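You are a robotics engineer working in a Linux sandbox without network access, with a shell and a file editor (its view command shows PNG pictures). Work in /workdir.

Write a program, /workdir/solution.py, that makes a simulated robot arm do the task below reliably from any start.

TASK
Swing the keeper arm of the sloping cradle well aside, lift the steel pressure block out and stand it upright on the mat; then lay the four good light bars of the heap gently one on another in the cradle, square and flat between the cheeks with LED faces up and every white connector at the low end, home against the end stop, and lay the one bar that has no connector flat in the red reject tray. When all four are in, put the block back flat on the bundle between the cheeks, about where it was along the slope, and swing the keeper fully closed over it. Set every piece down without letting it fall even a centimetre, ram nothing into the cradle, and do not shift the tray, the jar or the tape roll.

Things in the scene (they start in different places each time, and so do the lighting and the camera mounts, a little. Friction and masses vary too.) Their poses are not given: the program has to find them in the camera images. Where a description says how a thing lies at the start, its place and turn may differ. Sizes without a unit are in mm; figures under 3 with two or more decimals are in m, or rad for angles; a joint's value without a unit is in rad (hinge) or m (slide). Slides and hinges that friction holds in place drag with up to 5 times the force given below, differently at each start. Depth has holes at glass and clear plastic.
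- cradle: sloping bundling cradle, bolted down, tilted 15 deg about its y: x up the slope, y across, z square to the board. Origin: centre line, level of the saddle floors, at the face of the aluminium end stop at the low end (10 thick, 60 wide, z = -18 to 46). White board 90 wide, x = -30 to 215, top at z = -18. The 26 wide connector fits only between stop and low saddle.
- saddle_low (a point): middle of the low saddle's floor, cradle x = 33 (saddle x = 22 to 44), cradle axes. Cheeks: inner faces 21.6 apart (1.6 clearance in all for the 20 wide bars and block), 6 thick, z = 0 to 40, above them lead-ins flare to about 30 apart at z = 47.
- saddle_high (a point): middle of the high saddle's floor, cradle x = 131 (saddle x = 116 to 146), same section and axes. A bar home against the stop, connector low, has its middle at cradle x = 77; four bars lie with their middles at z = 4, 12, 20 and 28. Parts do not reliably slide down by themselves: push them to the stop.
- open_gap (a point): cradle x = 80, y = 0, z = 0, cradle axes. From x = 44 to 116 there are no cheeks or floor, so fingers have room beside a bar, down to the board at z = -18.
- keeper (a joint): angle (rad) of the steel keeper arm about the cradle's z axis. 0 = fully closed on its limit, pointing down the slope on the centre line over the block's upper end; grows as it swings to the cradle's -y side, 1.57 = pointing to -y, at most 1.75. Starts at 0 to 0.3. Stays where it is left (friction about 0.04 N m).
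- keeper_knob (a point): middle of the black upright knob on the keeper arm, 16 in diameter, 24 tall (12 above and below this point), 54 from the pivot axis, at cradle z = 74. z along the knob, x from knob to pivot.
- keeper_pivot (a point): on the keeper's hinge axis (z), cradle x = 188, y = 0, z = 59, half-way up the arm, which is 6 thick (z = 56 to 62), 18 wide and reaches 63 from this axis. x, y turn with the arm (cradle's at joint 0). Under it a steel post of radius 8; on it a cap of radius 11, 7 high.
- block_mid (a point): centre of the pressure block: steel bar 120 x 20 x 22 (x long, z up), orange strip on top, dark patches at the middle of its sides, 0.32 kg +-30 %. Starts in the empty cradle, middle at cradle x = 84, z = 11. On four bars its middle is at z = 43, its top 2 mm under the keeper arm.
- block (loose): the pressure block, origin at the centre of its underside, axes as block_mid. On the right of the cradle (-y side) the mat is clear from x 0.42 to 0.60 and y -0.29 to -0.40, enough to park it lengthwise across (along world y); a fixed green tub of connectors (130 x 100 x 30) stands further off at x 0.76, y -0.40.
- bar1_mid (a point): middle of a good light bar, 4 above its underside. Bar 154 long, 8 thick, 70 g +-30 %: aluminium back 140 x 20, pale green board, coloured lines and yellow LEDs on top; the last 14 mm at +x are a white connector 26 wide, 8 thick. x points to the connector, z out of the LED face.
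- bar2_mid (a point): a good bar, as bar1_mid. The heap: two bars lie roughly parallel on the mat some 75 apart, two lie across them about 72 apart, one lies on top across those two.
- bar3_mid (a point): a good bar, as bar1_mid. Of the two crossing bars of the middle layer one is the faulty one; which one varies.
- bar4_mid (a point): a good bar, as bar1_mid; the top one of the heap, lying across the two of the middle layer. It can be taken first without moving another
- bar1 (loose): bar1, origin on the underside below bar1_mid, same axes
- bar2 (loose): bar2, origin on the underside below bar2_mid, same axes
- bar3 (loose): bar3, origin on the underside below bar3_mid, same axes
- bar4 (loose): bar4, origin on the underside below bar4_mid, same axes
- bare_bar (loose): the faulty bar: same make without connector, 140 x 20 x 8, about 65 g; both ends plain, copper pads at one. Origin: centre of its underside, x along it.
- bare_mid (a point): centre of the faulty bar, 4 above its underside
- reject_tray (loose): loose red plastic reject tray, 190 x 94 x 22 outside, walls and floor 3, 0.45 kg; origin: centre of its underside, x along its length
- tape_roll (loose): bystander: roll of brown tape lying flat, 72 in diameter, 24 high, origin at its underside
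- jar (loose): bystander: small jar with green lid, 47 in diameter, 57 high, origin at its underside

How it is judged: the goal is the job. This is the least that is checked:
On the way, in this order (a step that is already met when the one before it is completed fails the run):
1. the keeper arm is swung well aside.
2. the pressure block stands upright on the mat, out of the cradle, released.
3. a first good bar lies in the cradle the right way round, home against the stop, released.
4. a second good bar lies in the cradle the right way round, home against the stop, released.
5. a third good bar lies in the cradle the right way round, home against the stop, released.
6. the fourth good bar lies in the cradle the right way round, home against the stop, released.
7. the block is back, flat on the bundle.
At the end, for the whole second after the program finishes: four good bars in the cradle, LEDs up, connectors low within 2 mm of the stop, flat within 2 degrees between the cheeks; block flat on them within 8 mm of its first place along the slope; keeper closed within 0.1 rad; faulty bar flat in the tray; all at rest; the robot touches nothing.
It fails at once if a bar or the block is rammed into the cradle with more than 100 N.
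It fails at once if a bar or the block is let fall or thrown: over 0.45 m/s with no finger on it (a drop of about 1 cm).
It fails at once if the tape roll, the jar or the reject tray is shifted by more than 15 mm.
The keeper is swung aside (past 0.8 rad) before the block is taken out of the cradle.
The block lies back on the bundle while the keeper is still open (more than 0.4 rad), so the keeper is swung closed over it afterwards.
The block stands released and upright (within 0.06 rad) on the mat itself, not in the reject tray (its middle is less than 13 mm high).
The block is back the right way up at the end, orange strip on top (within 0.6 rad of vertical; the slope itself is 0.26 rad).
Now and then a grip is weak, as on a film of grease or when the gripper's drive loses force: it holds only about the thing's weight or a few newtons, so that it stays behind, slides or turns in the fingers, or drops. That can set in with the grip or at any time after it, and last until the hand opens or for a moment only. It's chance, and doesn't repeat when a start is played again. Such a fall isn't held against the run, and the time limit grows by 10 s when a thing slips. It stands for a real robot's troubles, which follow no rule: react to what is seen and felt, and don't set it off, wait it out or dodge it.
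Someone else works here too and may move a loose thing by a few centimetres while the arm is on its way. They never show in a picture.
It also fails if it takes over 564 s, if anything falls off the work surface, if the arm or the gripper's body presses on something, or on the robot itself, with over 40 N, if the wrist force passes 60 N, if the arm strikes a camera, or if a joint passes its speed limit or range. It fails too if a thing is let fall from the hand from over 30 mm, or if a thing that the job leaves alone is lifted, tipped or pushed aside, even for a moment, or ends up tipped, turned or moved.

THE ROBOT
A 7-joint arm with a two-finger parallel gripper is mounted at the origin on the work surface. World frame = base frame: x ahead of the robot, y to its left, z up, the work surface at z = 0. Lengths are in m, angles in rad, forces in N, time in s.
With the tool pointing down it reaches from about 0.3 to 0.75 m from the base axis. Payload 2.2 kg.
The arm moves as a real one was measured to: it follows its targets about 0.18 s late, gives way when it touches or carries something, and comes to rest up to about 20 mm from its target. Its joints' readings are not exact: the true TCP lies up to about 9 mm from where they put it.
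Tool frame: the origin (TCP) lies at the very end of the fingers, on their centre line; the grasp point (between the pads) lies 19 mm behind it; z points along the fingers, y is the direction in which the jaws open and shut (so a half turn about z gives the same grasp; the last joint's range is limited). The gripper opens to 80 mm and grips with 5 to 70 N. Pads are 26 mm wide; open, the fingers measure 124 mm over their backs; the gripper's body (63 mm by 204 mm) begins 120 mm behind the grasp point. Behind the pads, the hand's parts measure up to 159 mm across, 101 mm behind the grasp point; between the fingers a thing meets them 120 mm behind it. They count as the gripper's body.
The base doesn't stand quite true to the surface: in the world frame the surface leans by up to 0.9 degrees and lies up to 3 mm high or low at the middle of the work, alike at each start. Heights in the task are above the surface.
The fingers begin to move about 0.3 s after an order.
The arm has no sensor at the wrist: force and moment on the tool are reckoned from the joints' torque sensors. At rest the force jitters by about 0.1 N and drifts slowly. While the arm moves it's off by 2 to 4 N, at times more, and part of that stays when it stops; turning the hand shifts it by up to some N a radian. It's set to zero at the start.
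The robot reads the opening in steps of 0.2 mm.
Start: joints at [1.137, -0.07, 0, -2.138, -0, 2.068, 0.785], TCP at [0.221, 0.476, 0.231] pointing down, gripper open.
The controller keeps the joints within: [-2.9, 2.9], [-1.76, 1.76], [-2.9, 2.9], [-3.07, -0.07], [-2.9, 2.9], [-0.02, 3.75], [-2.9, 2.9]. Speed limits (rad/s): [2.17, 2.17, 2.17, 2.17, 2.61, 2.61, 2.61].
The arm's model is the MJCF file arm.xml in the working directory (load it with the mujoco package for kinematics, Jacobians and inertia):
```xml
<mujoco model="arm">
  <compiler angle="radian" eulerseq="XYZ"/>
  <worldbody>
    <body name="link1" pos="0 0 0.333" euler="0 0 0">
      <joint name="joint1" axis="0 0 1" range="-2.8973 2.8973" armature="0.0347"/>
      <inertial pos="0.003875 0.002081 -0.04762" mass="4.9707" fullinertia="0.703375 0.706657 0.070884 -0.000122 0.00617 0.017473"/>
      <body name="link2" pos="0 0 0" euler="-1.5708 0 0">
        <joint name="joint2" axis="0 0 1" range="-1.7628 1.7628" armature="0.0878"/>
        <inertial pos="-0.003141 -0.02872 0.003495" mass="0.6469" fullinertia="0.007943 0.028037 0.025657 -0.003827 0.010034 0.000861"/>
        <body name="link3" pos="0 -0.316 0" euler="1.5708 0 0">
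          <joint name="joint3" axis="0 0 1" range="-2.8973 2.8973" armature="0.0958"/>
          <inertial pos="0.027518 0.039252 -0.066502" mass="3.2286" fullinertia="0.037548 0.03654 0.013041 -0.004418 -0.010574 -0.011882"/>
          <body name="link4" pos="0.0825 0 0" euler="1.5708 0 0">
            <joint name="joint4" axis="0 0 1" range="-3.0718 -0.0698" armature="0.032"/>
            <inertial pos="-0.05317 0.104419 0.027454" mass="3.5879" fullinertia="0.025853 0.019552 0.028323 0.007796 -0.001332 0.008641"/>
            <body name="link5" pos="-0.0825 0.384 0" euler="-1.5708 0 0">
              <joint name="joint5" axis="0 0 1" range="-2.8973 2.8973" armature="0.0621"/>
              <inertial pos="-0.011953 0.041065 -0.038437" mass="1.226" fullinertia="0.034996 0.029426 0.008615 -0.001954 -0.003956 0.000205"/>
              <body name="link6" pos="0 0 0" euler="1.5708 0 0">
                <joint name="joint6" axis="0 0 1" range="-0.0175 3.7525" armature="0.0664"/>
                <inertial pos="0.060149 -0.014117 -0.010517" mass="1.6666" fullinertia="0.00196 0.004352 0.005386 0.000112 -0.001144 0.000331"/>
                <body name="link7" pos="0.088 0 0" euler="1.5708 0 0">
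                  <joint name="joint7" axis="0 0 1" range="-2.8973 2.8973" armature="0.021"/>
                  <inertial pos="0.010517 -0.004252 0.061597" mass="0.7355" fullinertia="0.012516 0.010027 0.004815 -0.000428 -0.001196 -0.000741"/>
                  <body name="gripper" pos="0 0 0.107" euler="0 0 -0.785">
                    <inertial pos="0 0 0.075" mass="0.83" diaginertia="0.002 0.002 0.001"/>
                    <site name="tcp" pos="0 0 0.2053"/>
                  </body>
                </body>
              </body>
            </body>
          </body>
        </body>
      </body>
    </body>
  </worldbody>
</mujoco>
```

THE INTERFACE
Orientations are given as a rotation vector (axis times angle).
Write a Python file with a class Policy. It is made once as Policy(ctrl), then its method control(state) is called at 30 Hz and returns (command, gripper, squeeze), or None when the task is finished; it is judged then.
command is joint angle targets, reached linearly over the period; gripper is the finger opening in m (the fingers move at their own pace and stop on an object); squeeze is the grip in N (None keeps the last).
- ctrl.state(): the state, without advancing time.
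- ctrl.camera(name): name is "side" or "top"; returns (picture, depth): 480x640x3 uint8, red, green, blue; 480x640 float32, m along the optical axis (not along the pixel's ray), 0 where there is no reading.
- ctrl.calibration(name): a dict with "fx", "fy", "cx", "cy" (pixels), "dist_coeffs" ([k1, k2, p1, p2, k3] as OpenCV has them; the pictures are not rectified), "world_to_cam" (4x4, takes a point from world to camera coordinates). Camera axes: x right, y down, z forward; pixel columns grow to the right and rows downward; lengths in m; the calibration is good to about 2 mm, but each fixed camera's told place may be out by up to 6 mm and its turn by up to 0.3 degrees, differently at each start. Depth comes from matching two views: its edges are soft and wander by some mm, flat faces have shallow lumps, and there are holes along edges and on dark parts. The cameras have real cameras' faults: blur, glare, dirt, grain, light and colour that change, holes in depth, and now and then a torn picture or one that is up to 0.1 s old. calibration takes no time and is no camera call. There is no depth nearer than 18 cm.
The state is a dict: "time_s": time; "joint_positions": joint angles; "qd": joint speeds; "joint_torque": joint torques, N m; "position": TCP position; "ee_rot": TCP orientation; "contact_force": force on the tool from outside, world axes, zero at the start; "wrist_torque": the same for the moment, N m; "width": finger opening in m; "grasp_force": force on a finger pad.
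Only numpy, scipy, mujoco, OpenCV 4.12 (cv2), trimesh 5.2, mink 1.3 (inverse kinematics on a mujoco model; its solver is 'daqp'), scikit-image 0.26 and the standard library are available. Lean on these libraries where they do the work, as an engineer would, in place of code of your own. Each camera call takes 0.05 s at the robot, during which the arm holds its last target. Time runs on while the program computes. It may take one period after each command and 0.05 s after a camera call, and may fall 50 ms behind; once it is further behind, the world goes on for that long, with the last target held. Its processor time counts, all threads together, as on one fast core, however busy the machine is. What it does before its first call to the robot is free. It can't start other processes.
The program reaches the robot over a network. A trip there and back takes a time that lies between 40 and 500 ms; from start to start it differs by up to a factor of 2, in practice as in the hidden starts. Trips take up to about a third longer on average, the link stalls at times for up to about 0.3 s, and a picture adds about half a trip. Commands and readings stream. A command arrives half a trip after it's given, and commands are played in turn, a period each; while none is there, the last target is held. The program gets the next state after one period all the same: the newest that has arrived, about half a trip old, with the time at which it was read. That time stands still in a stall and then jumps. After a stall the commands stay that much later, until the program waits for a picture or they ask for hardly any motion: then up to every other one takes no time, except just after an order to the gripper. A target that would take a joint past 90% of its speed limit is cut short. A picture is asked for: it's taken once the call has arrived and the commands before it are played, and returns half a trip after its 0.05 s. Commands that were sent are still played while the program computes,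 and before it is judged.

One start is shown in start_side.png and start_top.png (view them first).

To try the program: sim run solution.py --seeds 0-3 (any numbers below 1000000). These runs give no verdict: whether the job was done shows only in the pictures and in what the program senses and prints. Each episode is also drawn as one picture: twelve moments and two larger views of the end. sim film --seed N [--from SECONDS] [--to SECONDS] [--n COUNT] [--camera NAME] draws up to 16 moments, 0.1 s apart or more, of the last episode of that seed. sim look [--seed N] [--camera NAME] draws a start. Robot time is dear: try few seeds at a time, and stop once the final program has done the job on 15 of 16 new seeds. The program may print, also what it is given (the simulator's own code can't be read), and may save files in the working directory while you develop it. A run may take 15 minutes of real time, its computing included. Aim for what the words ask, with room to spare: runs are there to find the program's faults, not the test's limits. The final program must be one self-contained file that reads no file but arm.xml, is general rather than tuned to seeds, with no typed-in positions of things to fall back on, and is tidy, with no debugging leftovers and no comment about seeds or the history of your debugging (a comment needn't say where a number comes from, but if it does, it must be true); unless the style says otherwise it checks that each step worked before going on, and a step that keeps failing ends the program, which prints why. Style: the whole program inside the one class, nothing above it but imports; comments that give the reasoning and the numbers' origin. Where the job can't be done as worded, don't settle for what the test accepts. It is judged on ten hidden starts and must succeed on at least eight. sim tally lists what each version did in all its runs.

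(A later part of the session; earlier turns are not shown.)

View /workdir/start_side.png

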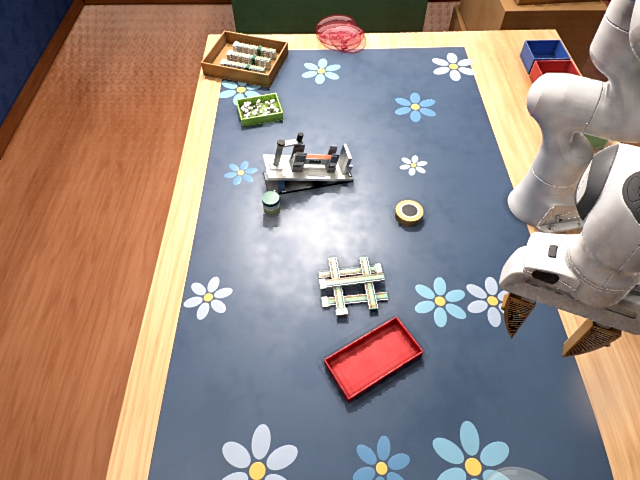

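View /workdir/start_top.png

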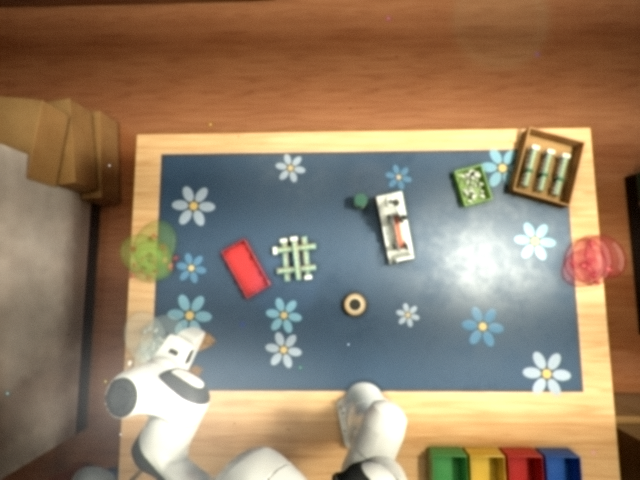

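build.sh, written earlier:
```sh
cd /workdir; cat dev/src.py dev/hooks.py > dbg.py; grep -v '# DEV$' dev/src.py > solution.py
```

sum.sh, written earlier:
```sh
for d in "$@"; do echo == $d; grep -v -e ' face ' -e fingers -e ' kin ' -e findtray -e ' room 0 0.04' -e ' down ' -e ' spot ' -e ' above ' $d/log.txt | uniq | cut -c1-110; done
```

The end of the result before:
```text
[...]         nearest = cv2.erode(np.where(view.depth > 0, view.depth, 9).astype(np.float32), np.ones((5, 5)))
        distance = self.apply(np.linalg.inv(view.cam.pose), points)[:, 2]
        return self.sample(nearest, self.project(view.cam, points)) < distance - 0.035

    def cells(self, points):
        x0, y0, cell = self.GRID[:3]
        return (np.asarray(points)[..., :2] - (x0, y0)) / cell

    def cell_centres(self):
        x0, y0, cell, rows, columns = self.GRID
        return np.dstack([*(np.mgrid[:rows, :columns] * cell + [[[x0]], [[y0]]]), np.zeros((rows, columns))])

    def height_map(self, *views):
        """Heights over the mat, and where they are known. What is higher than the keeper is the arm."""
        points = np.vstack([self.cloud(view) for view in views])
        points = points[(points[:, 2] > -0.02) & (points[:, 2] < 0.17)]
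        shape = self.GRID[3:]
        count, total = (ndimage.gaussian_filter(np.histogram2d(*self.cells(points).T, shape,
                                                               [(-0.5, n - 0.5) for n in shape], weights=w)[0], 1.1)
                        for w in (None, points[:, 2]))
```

```bash
cd /workdir && sed -n 1300,1500p dev/src.py; wc -l dev/src.py; cat dev/dry.py; cat dev/sum.sh
```

View /workdir/start_side.png

```text
                        for w in (None, points[:, 2]))
        known = count > 0.08
        return np.where(known, total / np.maximum(count, 1e-6), 0).astype(np.float32), known

    def level_camera(self, view):
        """Moves the camera's told pose so that the mat it sees lies at z = 0."""
        points = self.cloud(view)
        points = points[(abs(points[:, 0] - 0.55) < 0.28) & (abs(points[:, 1]) < 0.5) & (abs(points[:, 2]) < 0.03)]
        A = np.c_[points[:, :2], np.ones(len(points))]
        mat = np.ones(len(points), bool)
        for _ in range(6):
            a, b, c = plane = np.linalg.lstsq(A[mat], points[mat, 2], rcond=None)[0]
            off = points[:, 2] - A @ plane
            mat = abs(off) < 2.5 * off[mat].std()
        fix = self.frame((0, 0, -c))
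        fix[:3, :3] = Rotation.from_rotvec([-b, a, 0]).as_matrix()
        view.cam.pose = fix @ view.cam.pose

    def register_top(self, side, top):
        """Slides and turns the top camera until it agrees with the side camera."""
        corner, cell = self.frame((*self.GRID[:2], 0)), self.GRID[2]

        def align(side_map, top_map, mask):
            _, warp = cv2.findTransformECC(top_map, side_map, np.eye(2, 3, dtype=np.float32), cv2.MOTION_EUCLIDEAN,
                                           (cv2.TERM_CRITERIA_COUNT, 25, 0), mask.astype(np.uint8), 7)
            shift = self.frame((warp[1, 2] * cell, warp[0, 2] * cell, 0), np.arctan2(warp[0, 1], warp[0, 0]))
            top.cam.pose = corner @ shift @ np.linalg.inv(corner) @ top.cam.pose
            self.note("align", _, warp[:, 2] * 2)  # DEV

        def pattern(view):
            # Taking out the broad shading leaves the flowers printed on the mat, without the glare.
            mat = self.colours(view, self.cell_centres().reshape(-1, 3))[:, 0].reshape(self.GRID[3:])
            fine = cv2.GaussianBlur(mat, (0, 0), 1.5) - cv2.GaussianBlur(mat, (0, 0), 6)
            return np.tanh(fine / 20) * bare

        # Roughly by the heights, which no lighting spoils; then finely by the mat, where nothing stands or hides it.
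        (side_map, side_known), (top_map, top_known) = self.height_map(side), self.height_map(top)
        align(np.clip(side_map, 0, 0.03), np.clip(top_map, 0, 0.03), ndimage.binary_erosion(side_known & top_known))
        bare = side_known & top_known & (cv2.blur(np.maximum(side_map, top_map), (5, 5)) < 0.006)
        bare = cv2.GaussianBlur(ndimage.binary_erosion(bare, iterations=10).astype(np.float32), (0, 0), 2)
        align(pattern(side), pattern(top), bare > 0)

    # ------------------------------------------------------------------ geometry

    @staticmethod
    def frame(xyz, yaw=0.0, rise=0.0):
        """4x4 pose whose x axis heads along `yaw` and climbs by the angle `rise`."""
        c, s, cr, sr = np.cos(yaw), np.sin(yaw), np.cos(rise), np.sin(rise)
        return np.array([[c * cr, -s, -c * sr, xyz[0]], [s * cr, c, -s * sr, xyz[1]], [sr, 0, cr, xyz[2]], [0, 0, 0, 1]])

    @staticmethod
    def apply(T, points):
        return np.asarray(points, float) @ T[:3, :3].T + T[:3, 3]

    @staticmethod
    def heading(T):
        return np.arctan2(T[1, 0], T[0, 0])

    @staticmethod
    def lattice(xs, ys, zs):
        """All combinations of the coordinates, given in mm; two of each are a box's corners."""
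        return np.array(list(itertools.product(xs, ys, zs)), float) / 1000
1361 dev/src.py
import os,sys; sys.path.insert(0,'.'); os.environ['OMP_NUM_THREADS']='1'
from v import *
src=open('dbg.py').read().replace("data/run_","/tmp/run_"); exec(src)
s=open('dev/mock.py').read(); exec(s[s.index('class Arm'):s.index('def test')])
class Ct(Arm):
    def __init__(s,d): super().__init__(0,.1); s.dd=d; s.i=0; s.w=.08; s.gf=0; s.wc=.08
    def calibration(s,n): return s.dd['cal_'+n]
    def camera(s,n): s.i+=1; s.t+=.8; return s.dd[n][s.i%6]
    def state(s): return dict(time_s=s.t,joint_positions=s.d.qpos.copy(),width=max(s.wc,.0175 if s.wc==0 else 0),grasp_force=float(s.d.site_xpos[0,2]<0 and s.t>1 and s.t<60),contact_force=np.zeros(3))
c=Ct(load(int(sys.argv[1]))); P=Policy(c)
P.find_fingertips=lambda side:P.project(side.cam,P.tcp()[None,:3,3])[0]
P.check_grip=(lambda f:lambda:(f(),True)[1])(P.check_grip)
def job():
    P.first_look(); yield from P.calibrate()
    for f in (lambda:P.set_keeper(1.5,2),P.take_block_out,P.sort_bars,lambda:P.bar_to_tray(P.find_bar(1,1)),lambda:P.push_home_again(1),lambda:P.block_to_cradle(P.block(P.frame((.45,-.35,0),1.5),True)),P.put_block_back):
        try: yield from f()
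        except P.Setback as e: print('SB',e)
    print(P.bare_bar_is_rejected(),P.block_is_back()); P.tidy=P.tidy*0; P.stray(P.bar(None,True))
P.steps=job()
while (r:=P.control(c.state())) is not None: c.step(r[0]); c.wc=r[1]
print(c.t,c.vm)
for d in "$@"; do echo == $d; grep -v -e ' face ' -e fingers -e ' kin ' -e findtray -e ' room 0 0.04' -e ' down ' -e ' spot ' -e ' above ' $d/log.txt | uniq | cut -c1-110; done
```

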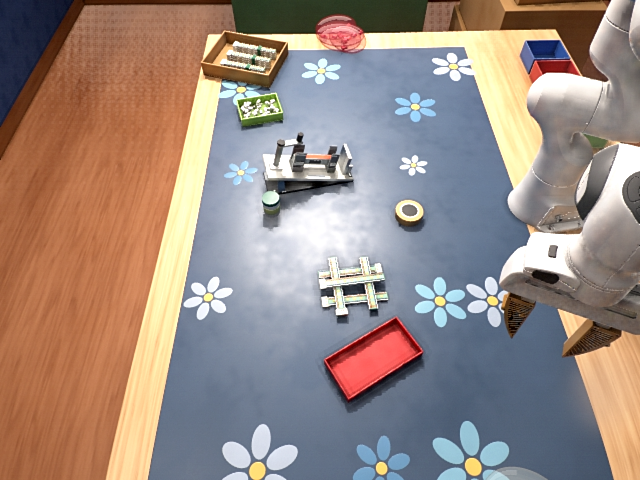

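```bash
cd /workdir && cat > /tmp/e.py <<'E'
from dev.ed import *
F='dev/src.py'
between(F,"        # From the side the saddles and the stop cover","    def knob_place","""        share = np.ones(3)
        # From the side the saddles and the stop cover the board's far edge, but for its upper end.
        for view, keep in (top, None), (side, lambda p: (p[:, 1] > 0.025) | (p[:, 0] > 0.0575)):
            # Height from the bare strip of board beside the saddles, place and turn from the board's outline.
            rises = []
            for cloud in self.cloud(side), self.cloud(top):
                p = self.apply(np.linalg.inv(T), cloud) + (0, 0, 0.018)
                rises.append(np.median(p[(abs(p - (0.11, 0.033, 0)) < (0.09, 0.005, 0.012)).all(1), 2]))
            T[2, 3] += np.mean(rises) / np.cos(self.SLOPE)
            fit = self.fit_lying(view, self.paleness, board, T @ middle, 2.5, keep)
            if fit.support > 0.7:
                T = self.shifted(T @ middle, fit.x * share) @ np.linalg.inv(middle)
                # A second fit is averaged in, but not across: the board's near face may be in shadow.
                share = np.array([0.5, 0, 0.5])
            self.note("board", fit.support, fit.end_support, fit.x * 1000, fit=fit)  # DEV
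        return T

""")
between(F,"        def place(x):\n            return self.frame(T[:3, 3] + (x[0], x[1], 0), x[2])","    def fit_line","""        return self.fit_outline(view, shade, parts, lambda x: self.shifted(T, x), (0.006, 0.006, 0.08), keep, reach)

""")
sub(F,("""    @staticmethod
    def apply(T, points):""",'''    def shifted(self, T, x):
        """T moved on the level by x[0] along its heading and x[1] across, and turned by x[2]."""
        level = self.frame(T[:3, 3], self.heading(T))
        return level @ self.frame((x[0], x[1], 0), x[2]) @ np.linalg.inv(level) @ T

    @staticmethod
    def apply(T, points):'''))
E
PYTHONPATH=. python /tmp/e.py; sh dev/build.sh
cat > dev/b1.py <<'E'
from st import *
ims=[]
def crop(P,view,c,half=0.125,n=250):
    g=np.linspace(-half,half,n); pts=np.array([(c[0]+a,c[1]+b,0.016) for a in g for b in g]); return P.colours(view,pts).reshape(n,n,3)[...,::-1].astype(np.uint8)
for i in IDS:
    P=start(i); P.first_look(); fs=P.faces(); f=[x for x in fs if 0.018<x[0][2,3]<0.029]
    print(i,[(round(a[0],2),round(a[1],2),a[2].round(1)) for a in P.get('board')],[(F[:3,3].round(3)*1000,c.round()) for F,c in fs])
    hs=P.scene.heights; 
    F=min(f,key=lambda x:abs(x[0][1,3]-0.13)+abs(x[0][0,3]-.52))[0]
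    im=np.hstack([crop(P,P.scene.side,F[:3,3]),crop(P,P.scene.top,F[:3,3])]).copy(); cv2.putText(im,i,(3,15),0,.55,(0,255,255),2); ims.append(im)
ims+=[ims[0]*0]*(-len(ims)%4); cv2.imwrite('o.png',np.vstack([np.hstack(ims[i:i+4]) for i in range(0,len(ims),4)]))
E
OMP_NUM_THREADS=1 PYTHONPATH=dev python dev/b1.py
```

View /workdir/o.png

```text
Traceback (most recent call last):
  File "/workdir/dev/b1.py", line 1, in <module>
    from st import *
  File "/workdir/dev/st.py", line 1, in <module>
    from view import *
  File "/workdir/dev/view.py", line 2, in <module>
    from v import *
  File "/workdir/v.py", line 1, in <module>
    import numpy as np, cv2, pickle, glob
ModuleNotFoundError: No module named 'cv2'
```

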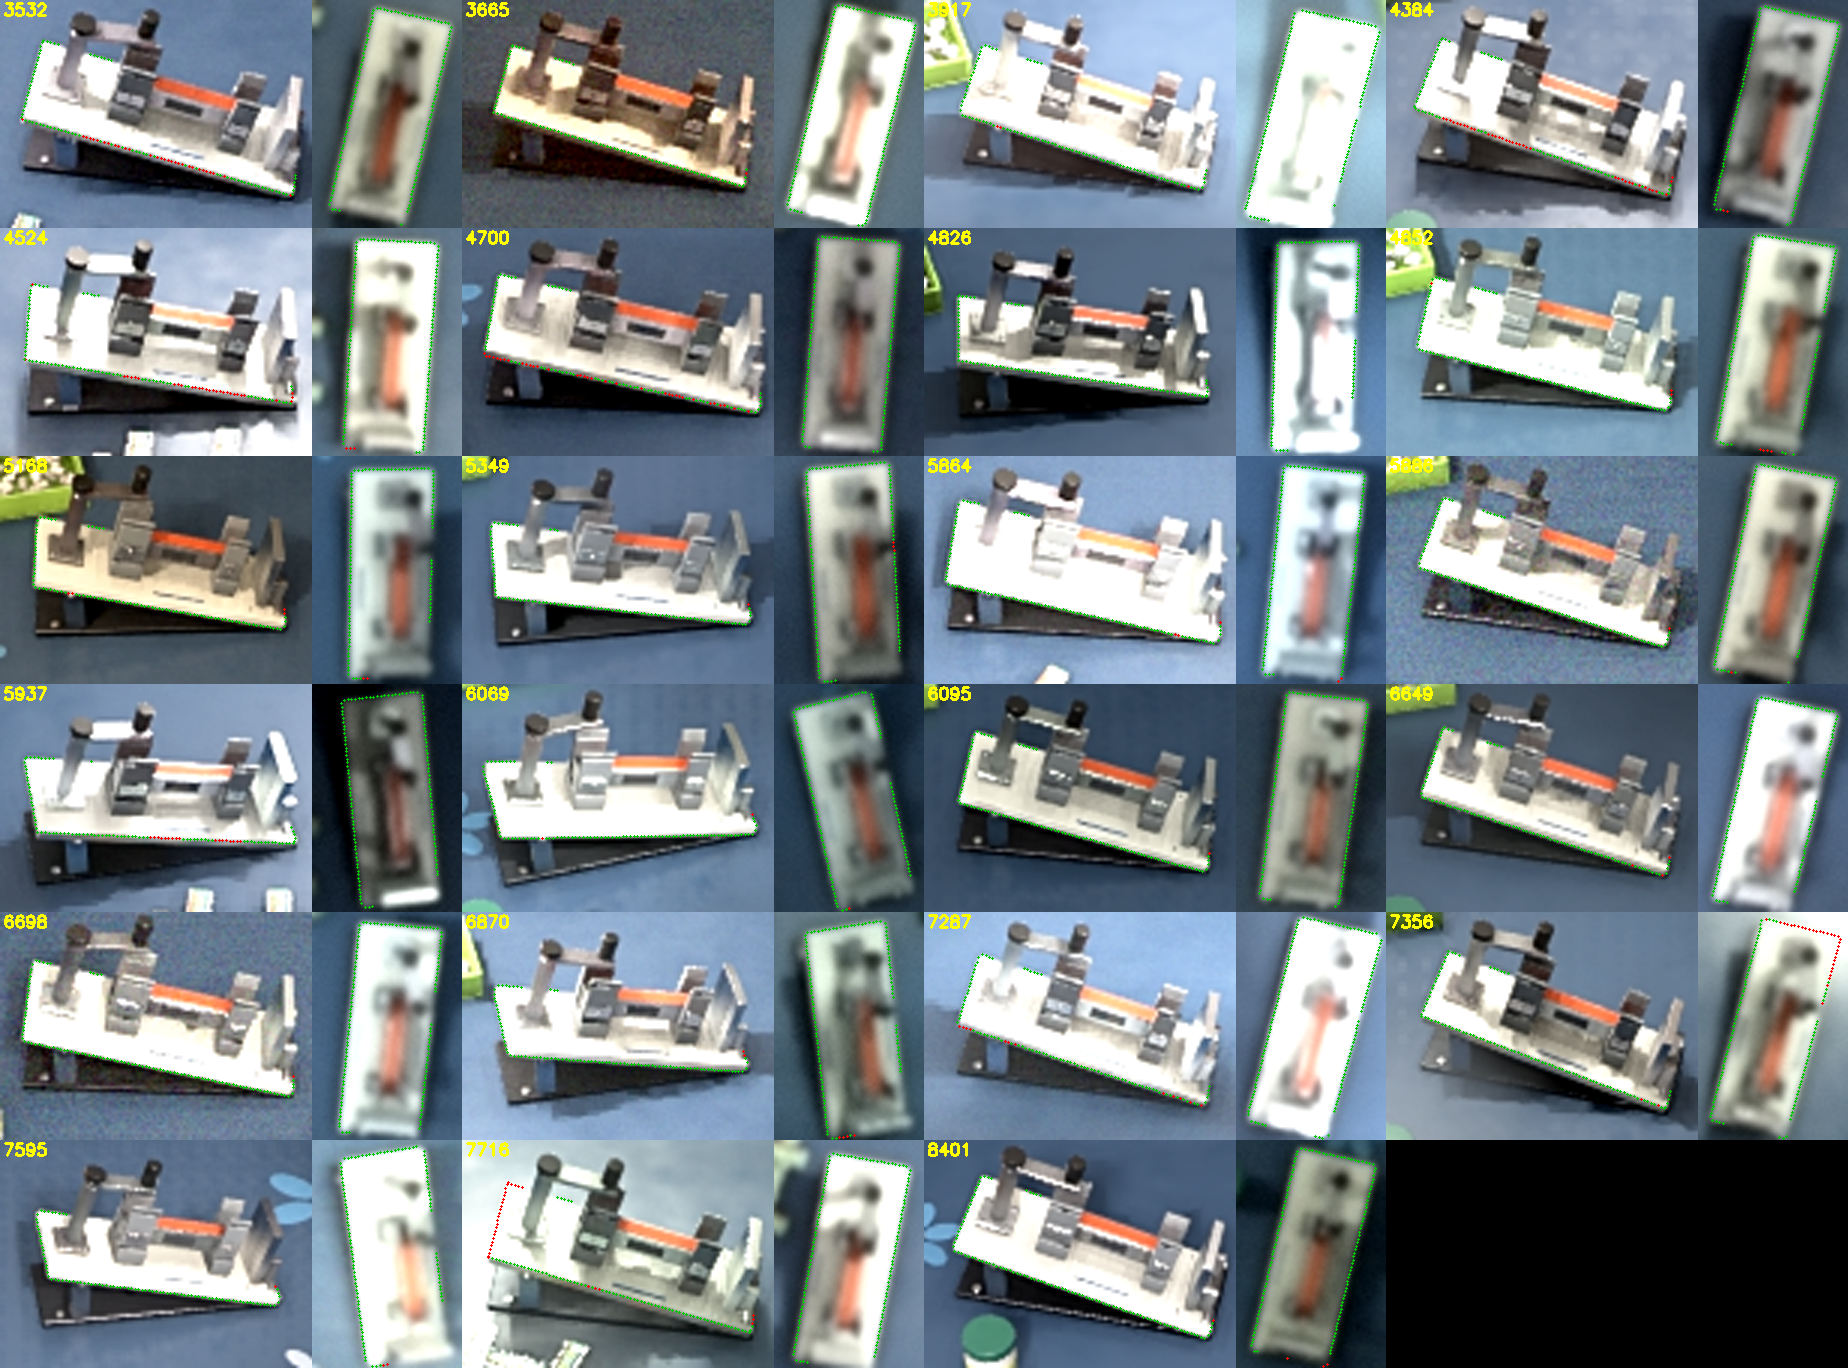

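```bash
cd /workdir && OMP_NUM_THREADS=1 python dev/b1.py
```

View /workdir/o.png

```text
3532 [(np.float64(1.0), np.float64(1.0), array([ 2.3,  1.9, 18.5])), (np.float64(0.74), np.float64(1.0), array([-0.5, -2.1, -3.6]))] [(array([644., 124.,  22.]), array([165., 180., 144.], dtype=float32)), (array([596., 260.,  10.]), array([123.,  50.,  52.], dtype=float32)), (array([552., 346.,   9.]), array([143.,  41.,  39.], dtype=float32)), (array([666., 304.,   7.]), array([122.,  34.,  36.], dtype=float32)), (array([480., 312.,   7.]), array([142.,  47.,  46.], dtype=float32))]
3665 [(np.float64(1.0), np.float64(1.0), array([1.4, 2.5, 3.3])), (np.float64(0.99), np.float64(0.8), array([ 0.1, -2.4, -5.9]))] [(array([510.,  40.,  21.]), array([141., 161., 129.], dtype=float32)), (array([572., 406.,  10.]), array([133.,  39.,  40.], dtype=float32)), (array([614., 316.,  10.]), array([108.,  42.,  45.], dtype=float32)), (array([686., 352.,   7.]), array([105.,  22.,  23.], dtype=float32)), (array([502., 376.,   7.]), array([133.,  55.,  59.], dtype=float32))]
3917 [(np.float64(1.0), np.float64(1.0), array([-4. , -1.6, 54.4])), (np.float64(0.95), np.float64(0.94), array([-0.3, -0.8, -0.8]))] [(array([540.,  46.,  21.]), array([255., 255., 255.], dtype=float32)), (array([604.,  16.,  11.]), array([250., 254., 253.], dtype=float32)), (array([400., 412.,   9.]), array([186., 163., 171.], dtype=float32)), (array([330., 480.,   9.]), array([234., 181., 188.], dtype=float32)), (array([442., 500.,   8.]), array([214., 154., 159.], dtype=float32)), (array([276., 424.,   8.]), array([245., 221., 231.], dtype=float32)), (array([288., 368.,   5.]), array([199., 200., 215.], dtype=float32))]
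4384 [(np.float64(0.99), np.float64(0.6), array([ -1.4,   2.4, -11.6])), (np.float64(0.66), np.float64(0.6), array([ 0.7, -2.9, -2.1]))] [(array([580.,  58.,  21.]), array([127., 142., 124.], dtype=float32)), (array([466., 240.,  10.]), array([80., 36., 47.], dtype=float32)), (array([494., 328.,   9.]), array([112.,  27.,  32.], dtype=float32)), (array([578., 244.,   8.]), array([98., 27., 34.], dtype=float32)), (array([404., 310.,   7.]), array([105.,  30.,  38.], dtype=float32))]
4524 [(np.float64(0.98), np.float64(0.4), array([  1.5,   3.5, -12.5])), (np.float64(0.73), np.float64(0.4), array([ 1.5, -3.2, -2.8]))] [(array([554.,  56.,  21.]), array([208., 227., 188.], dtype=float32)), (array([474., 294.,  10.]), array([134.,  65.,  70.], dtype=float32)), (array([470., 384.,   9.]), array([188.,  55.,  56.], dtype=float32))]
4700 [(np.float64(1.0), np.float64(1.0), array([-0.1,  3.5,  6.2])), (np.float64(0.69), np.float64(0.95), array([ 0. , -1. ,  6.7]))] [(array([492., 210.,  22.]), array([153., 168., 142.], dtype=float32)), (array([460., 318.,  10.]), array([113.,  37.,  48.], dtype=float32)), (array([344., 326.,   9.]), array([130.,  55.,  66.], dtype=float32)), (array([434., 406.,   9.]), array([131.,  27.,  36.], dtype=float32)), (array([526., 362.,   8.]), array([136.,  31.,  37.], dtype=float32))]
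4826 [(np.float64(1.0), np.float64(1.0), array([-0.7,  2.5, 22.7])), (np.float64(1.0), np.float64(1.0), array([ 0.1, -4.5, -3.8]))] [(array([540., 234.,  22.]), array([198., 236., 213.], dtype=float32)), (array([376., 326.,  10.]), array([133.,  59.,  75.], dtype=float32)), (array([382., 418.,   9.]), array([126.,  40.,  51.], dtype=float32)), (array([294., 340.,   7.]), array([71., 19., 28.], dtype=float32)), (array([474., 372.,   7.]), array([179.,  69.,  80.], dtype=float32))]
4852 [(np.float64(0.97), np.float64(0.64), array([1.4, 2.1, 1.7])), (np.float64(0.97), np.float64(0.6), array([-0.7,  0.4, -1.6]))] [(array([526.,  56.,  20.]), array([184., 204., 165.], dtype=float32)), (array([454., 436.,   9.]), array([121.,  47.,  53.], dtype=float32)), (array([460., 532.,   9.]), array([154.,  38.,  41.], dtype=float32)), (array([542., 494.,   8.]), array([114.,  32.,  34.], dtype=float32)), (array([368., 442.,   7.]), array([140.,  53.,  54.], dtype=float32))]
5168 [(np.float64(0.98), np.float64(0.6), array([-1.1,  1.4, 31.3])), (np.float64(0.97), np.float64(0.6), array([0.2, 0.4, 0.9]))] [(array([538., 154.,  22.]), array([178., 207., 179.], dtype=float32)), (array([430., 390.,   9.]), array([128.,  55.,  67.], dtype=float32)), (array([358., 452.,   9.]), array([146.,  38.,  46.], dtype=float32)), (array([324., 356.,   7.]), array([129.,  55.,  63.], dtype=float32)), (array([602., 238.,   6.]), array([ 75., 109., 141.], dtype=float32))]
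5349 [(np.float64(0.98), np.float64(1.0), array([ 0.7,  3.4, -4.8])), (np.float64(0.99), np.float64(0.8), array([-0.2,  1.3, -1.1]))] [(array([564.,  94.,  22.]), array([155., 173., 147.], dtype=float32)), (array([396., 340.,  10.]), array([99., 33., 43.], dtype=float32)), (array([400., 250.,  10.]), array([111.,  64.,  72.], dtype=float32)), (array([508., 278.,   6.]), array([108.,  39.,  43.], dtype=float32))]
5864 [(np.float64(0.99), np.float64(0.75), array([0.9, 1.2, 1.7])), (np.float64(0.97), np.float64(0.8), array([-0.4,  0.6, -0.8]))] [(array([578., 148.,  22.]), array([176., 215., 202.], dtype=float32)), (array([402., 452.,  10.]), array([140.,  75.,  93.], dtype=float32)), (array([434., 368.,  10.]), array([151.,  81., 100.], dtype=float32)), (array([524., 436.,   8.]), array([181.,  86., 107.], dtype=float32)), (array([346., 388.,   8.]), array([183., 122., 145.], dtype=float32))]
5886 [(np.float64(0.99), np.float64(0.86), array([-1.7,  0.7, 59.6])), (np.float64(0.99), np.float64(0.8), array([-0.5,  1.5, -1.3]))] [(array([608.,  34.,  20.]), array([183., 200., 163.], dtype=float32)), (array([356., 204.,  10.]), array([130.,  52.,  56.], dtype=float32)), (array([374., 292.,   9.]), array([149.,  49.,  49.], dtype=float32)), (array([288., 248.,   7.]), array([165.,  64.,  63.], dtype=float32)), (array([468., 210.,   7.]), array([139.,  62.,  63.], dtype=float32))]
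5937 [(np.float64(1.0), np.float64(1.0), array([ 2.2,  0.6, 13. ])), (np.float64(0.83), np.float64(1.0), array([-0.8, -2.1, -7.7]))] [(array([470.,  78.,  20.]), array([73., 88., 70.], dtype=float32)), (array([492., 216.,   9.]), array([43.,  7., 14.], dtype=float32)), (array([496., 306.,   9.]), array([70.,  0.,  0.], dtype=float32)), (array([610., 274.,   7.]), array([56.,  0.,  1.], dtype=float32)), (array([424., 254.,   7.]), array([47.,  1.,  6.], dtype=float32))]
6069 [(np.float64(0.99), np.float64(0.67), array([ -1.4,   3.4, -22.1])), (np.float64(0.98), np.float64(0.8), array([-1.1,  1.2,  5.3]))] [(array([640.,  72.,  21.]), array([118., 144., 125.], dtype=float32)), (array([382., 358.,   9.]), array([78., 24., 35.], dtype=float32)), (array([284., 350.,   9.]), array([127.,  63.,  74.], dtype=float32)), (array([326., 430.,   8.]), array([90., 22., 32.], dtype=float32)), (array([452., 426.,   7.]), array([113.,  34.,  41.], dtype=float32))]
6095 [(np.float64(1.0), np.float64(1.0), array([  1.9,   4.2, -17.6])), (np.float64(0.99), np.float64(0.8), array([-0.8,  2.6, -0.5]))] [(array([602.,  82.,  20.]), array([135., 150., 125.], dtype=float32)), (array([432., 212.,  10.]), array([104.,  53.,  61.], dtype=float32)), (array([434., 302.,   9.]), array([110.,  50.,  55.], dtype=float32)), (array([ 672., -364.,    8.]), array([42., 61., 70.], dtype=float32)), (array([348., 270.,   8.]), array([140.,  74.,  82.], dtype=float32)), (array([532., 260.,   6.]), array([137.,  60.,  62.], dtype=float32))]
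6649 [(np.float64(1.0), np.float64(1.0), array([ 0.2,  1.6, 19.2])), (np.float64(0.97), np.float64(0.8), array([-0.1, -0.5, -5.1]))] [(array([502.,  80.,  22.]), array([180., 198., 176.], dtype=float32)), (array([528., 312.,  10.]), array([161.,  59.,  70.], dtype=float32)), (array([532., 222.,  10.]), array([125.,  58.,  69.], dtype=float32)), (array([446., 260.,   9.]), array([122.,  51.,  62.], dtype=float32)), (array([630., 282.,   7.]), array([179.,  69.,  82.], dtype=float32))]
6698 [(np.float64(1.0), np.float64(1.0), array([  0.8,   1.4, -16.1])), (np.float64(0.99), np.float64(0.8), array([-1.2,  1.1,  2.7]))] [(array([592., 208.,  22.]), array([191., 221., 191.], dtype=float32)), (array([462., 346.,  10.]), array([131.,  54.,  63.], dtype=float32)), (array([516., 426.,   9.]), array([145.,  40.,  50.], dtype=float32)), (array([390., 412.,   9.]), array([174.,  89.,  99.], dtype=float32))]
6870 [(np.float64(0.97), np.float64(0.43), array([-0.7, -1.8, 60.1])), (np.float64(0.98), np.float64(0.6), array([ 1.9, -1.3,  1.1]))] [(array([496., 238.,  22.]), array([139., 166., 137.], dtype=float32)), (array([444., 414.,   9.]), array([112.,  53.,  58.], dtype=float32)), (array([400., 492.,   9.]), array([126.,  35.,  37.], dtype=float32)), (array([340., 392.,   8.]), array([95., 30., 33.], dtype=float32)), (array([484., 514.,   7.]), array([98., 34., 38.], dtype=float32))]
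7287 [(np.float64(1.0), np.float64(1.0), array([ 2.4,  1.3, 41.3])), (np.float64(0.89), np.float64(1.0), array([-0.2,  0.2, -4.3]))] [(array([650., 236.,  21.]), array([219., 241., 215.], dtype=float32)), (array([532., 476.,   9.]), array([195.,  69.,  82.], dtype=float32)), (array([434., 412.,   9.]), array([237., 115., 132.], dtype=float32)), (array([542., 386.,   8.]), array([204.,  92., 107.], dtype=float32)), (array([712., 180.,   6.]), array([ 89., 114., 145.], dtype=float32))]
7356 [(np.float64(0.76), np.float64(0.14), array([-0.6,  0.9,  1.4])), (np.float64(0.98), np.float64(1.0), array([-0.7, -3. , -5.9]))] [(array([488., 216.,  21.]), array([181., 203., 169.], dtype=float32)), (array([556., 252.,  10.]), array([163., 171., 156.], dtype=float32)), (array([472., 438.,   9.]), array([128.,  60.,  65.], dtype=float32)), (array([356., 426.,   9.]), array([131.,  51.,  55.], dtype=float32)), (array([422., 514.,   9.]), array([163.,  41.,  40.], dtype=float32)), (array([518., 512.,   8.]), array([141.,  35.,  36.], dtype=float32))]
7595 [(np.float64(0.98), np.float64(0.6), array([ 2.8,  2.8, 17.5])), (np.float64(0.99), np.float64(0.8), array([-0.8,  0.9,  0.1]))] [(array([556., 174.,  22.]), array([255., 255., 255.], dtype=float32)), (array([564., 350.,  10.]), array([230., 129., 130.], dtype=float32)), (array([506., 430.,  10.]), array([230., 110., 114.], dtype=float32)), (array([626., 118.,   9.]), array([139., 176., 206.], dtype=float32)), (array([446., 374.,   8.]), array([250., 170., 182.], dtype=float32)), (array([626., 418.,   7.]), array([255., 127., 132.], dtype=float32))]
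7716 [(np.float64(1.0), np.float64(1.0), array([-2.3,  1.4, 28.2])), (np.float64(0.7), np.float64(0.0), array([-0.4, -4.2,  4.6]))] [(array([628.,  90.,  21.]), array([214., 233., 200.], dtype=float32)), (array([688., 104.,  13.]), array([198., 207., 180.], dtype=float32)), (array([630., 238.,   9.]), array([173.,  95., 104.], dtype=float32)), (array([616., 326.,   9.]), array([214.,  76.,  77.], dtype=float32)), (array([708., 268.,   8.]), array([157.,  56.,  64.], dtype=float32)), (array([518., 296.,   6.]), array([156.,  70.,  81.], dtype=float32))]
8401 [(np.float64(0.98), np.float64(0.5), array([-2.5,  4. , -6.1])), (np.float64(0.99), np.float64(0.8), array([0.4, 0.6, 0.2]))] [(array([472., 176.,  21.]), array([119., 136., 106.], dtype=float32)), (array([608., 370.,  10.]), array([87., 28., 27.], dtype=float32)), (array([574., 456.,   9.]), array([89., 29., 28.], dtype=float32)), (array([488., 396.,   8.]), array([117.,  44.,  43.], dtype=float32)), (array([670., 426.,   7.]), array([99., 28., 27.], dtype=float32)), (array([408., 102.,   5.]), array([34., 54., 66.], dtype=float32)), (array([ 696., -220.,    4.]), array([16., 30., 41.], dtype=float32))]
```

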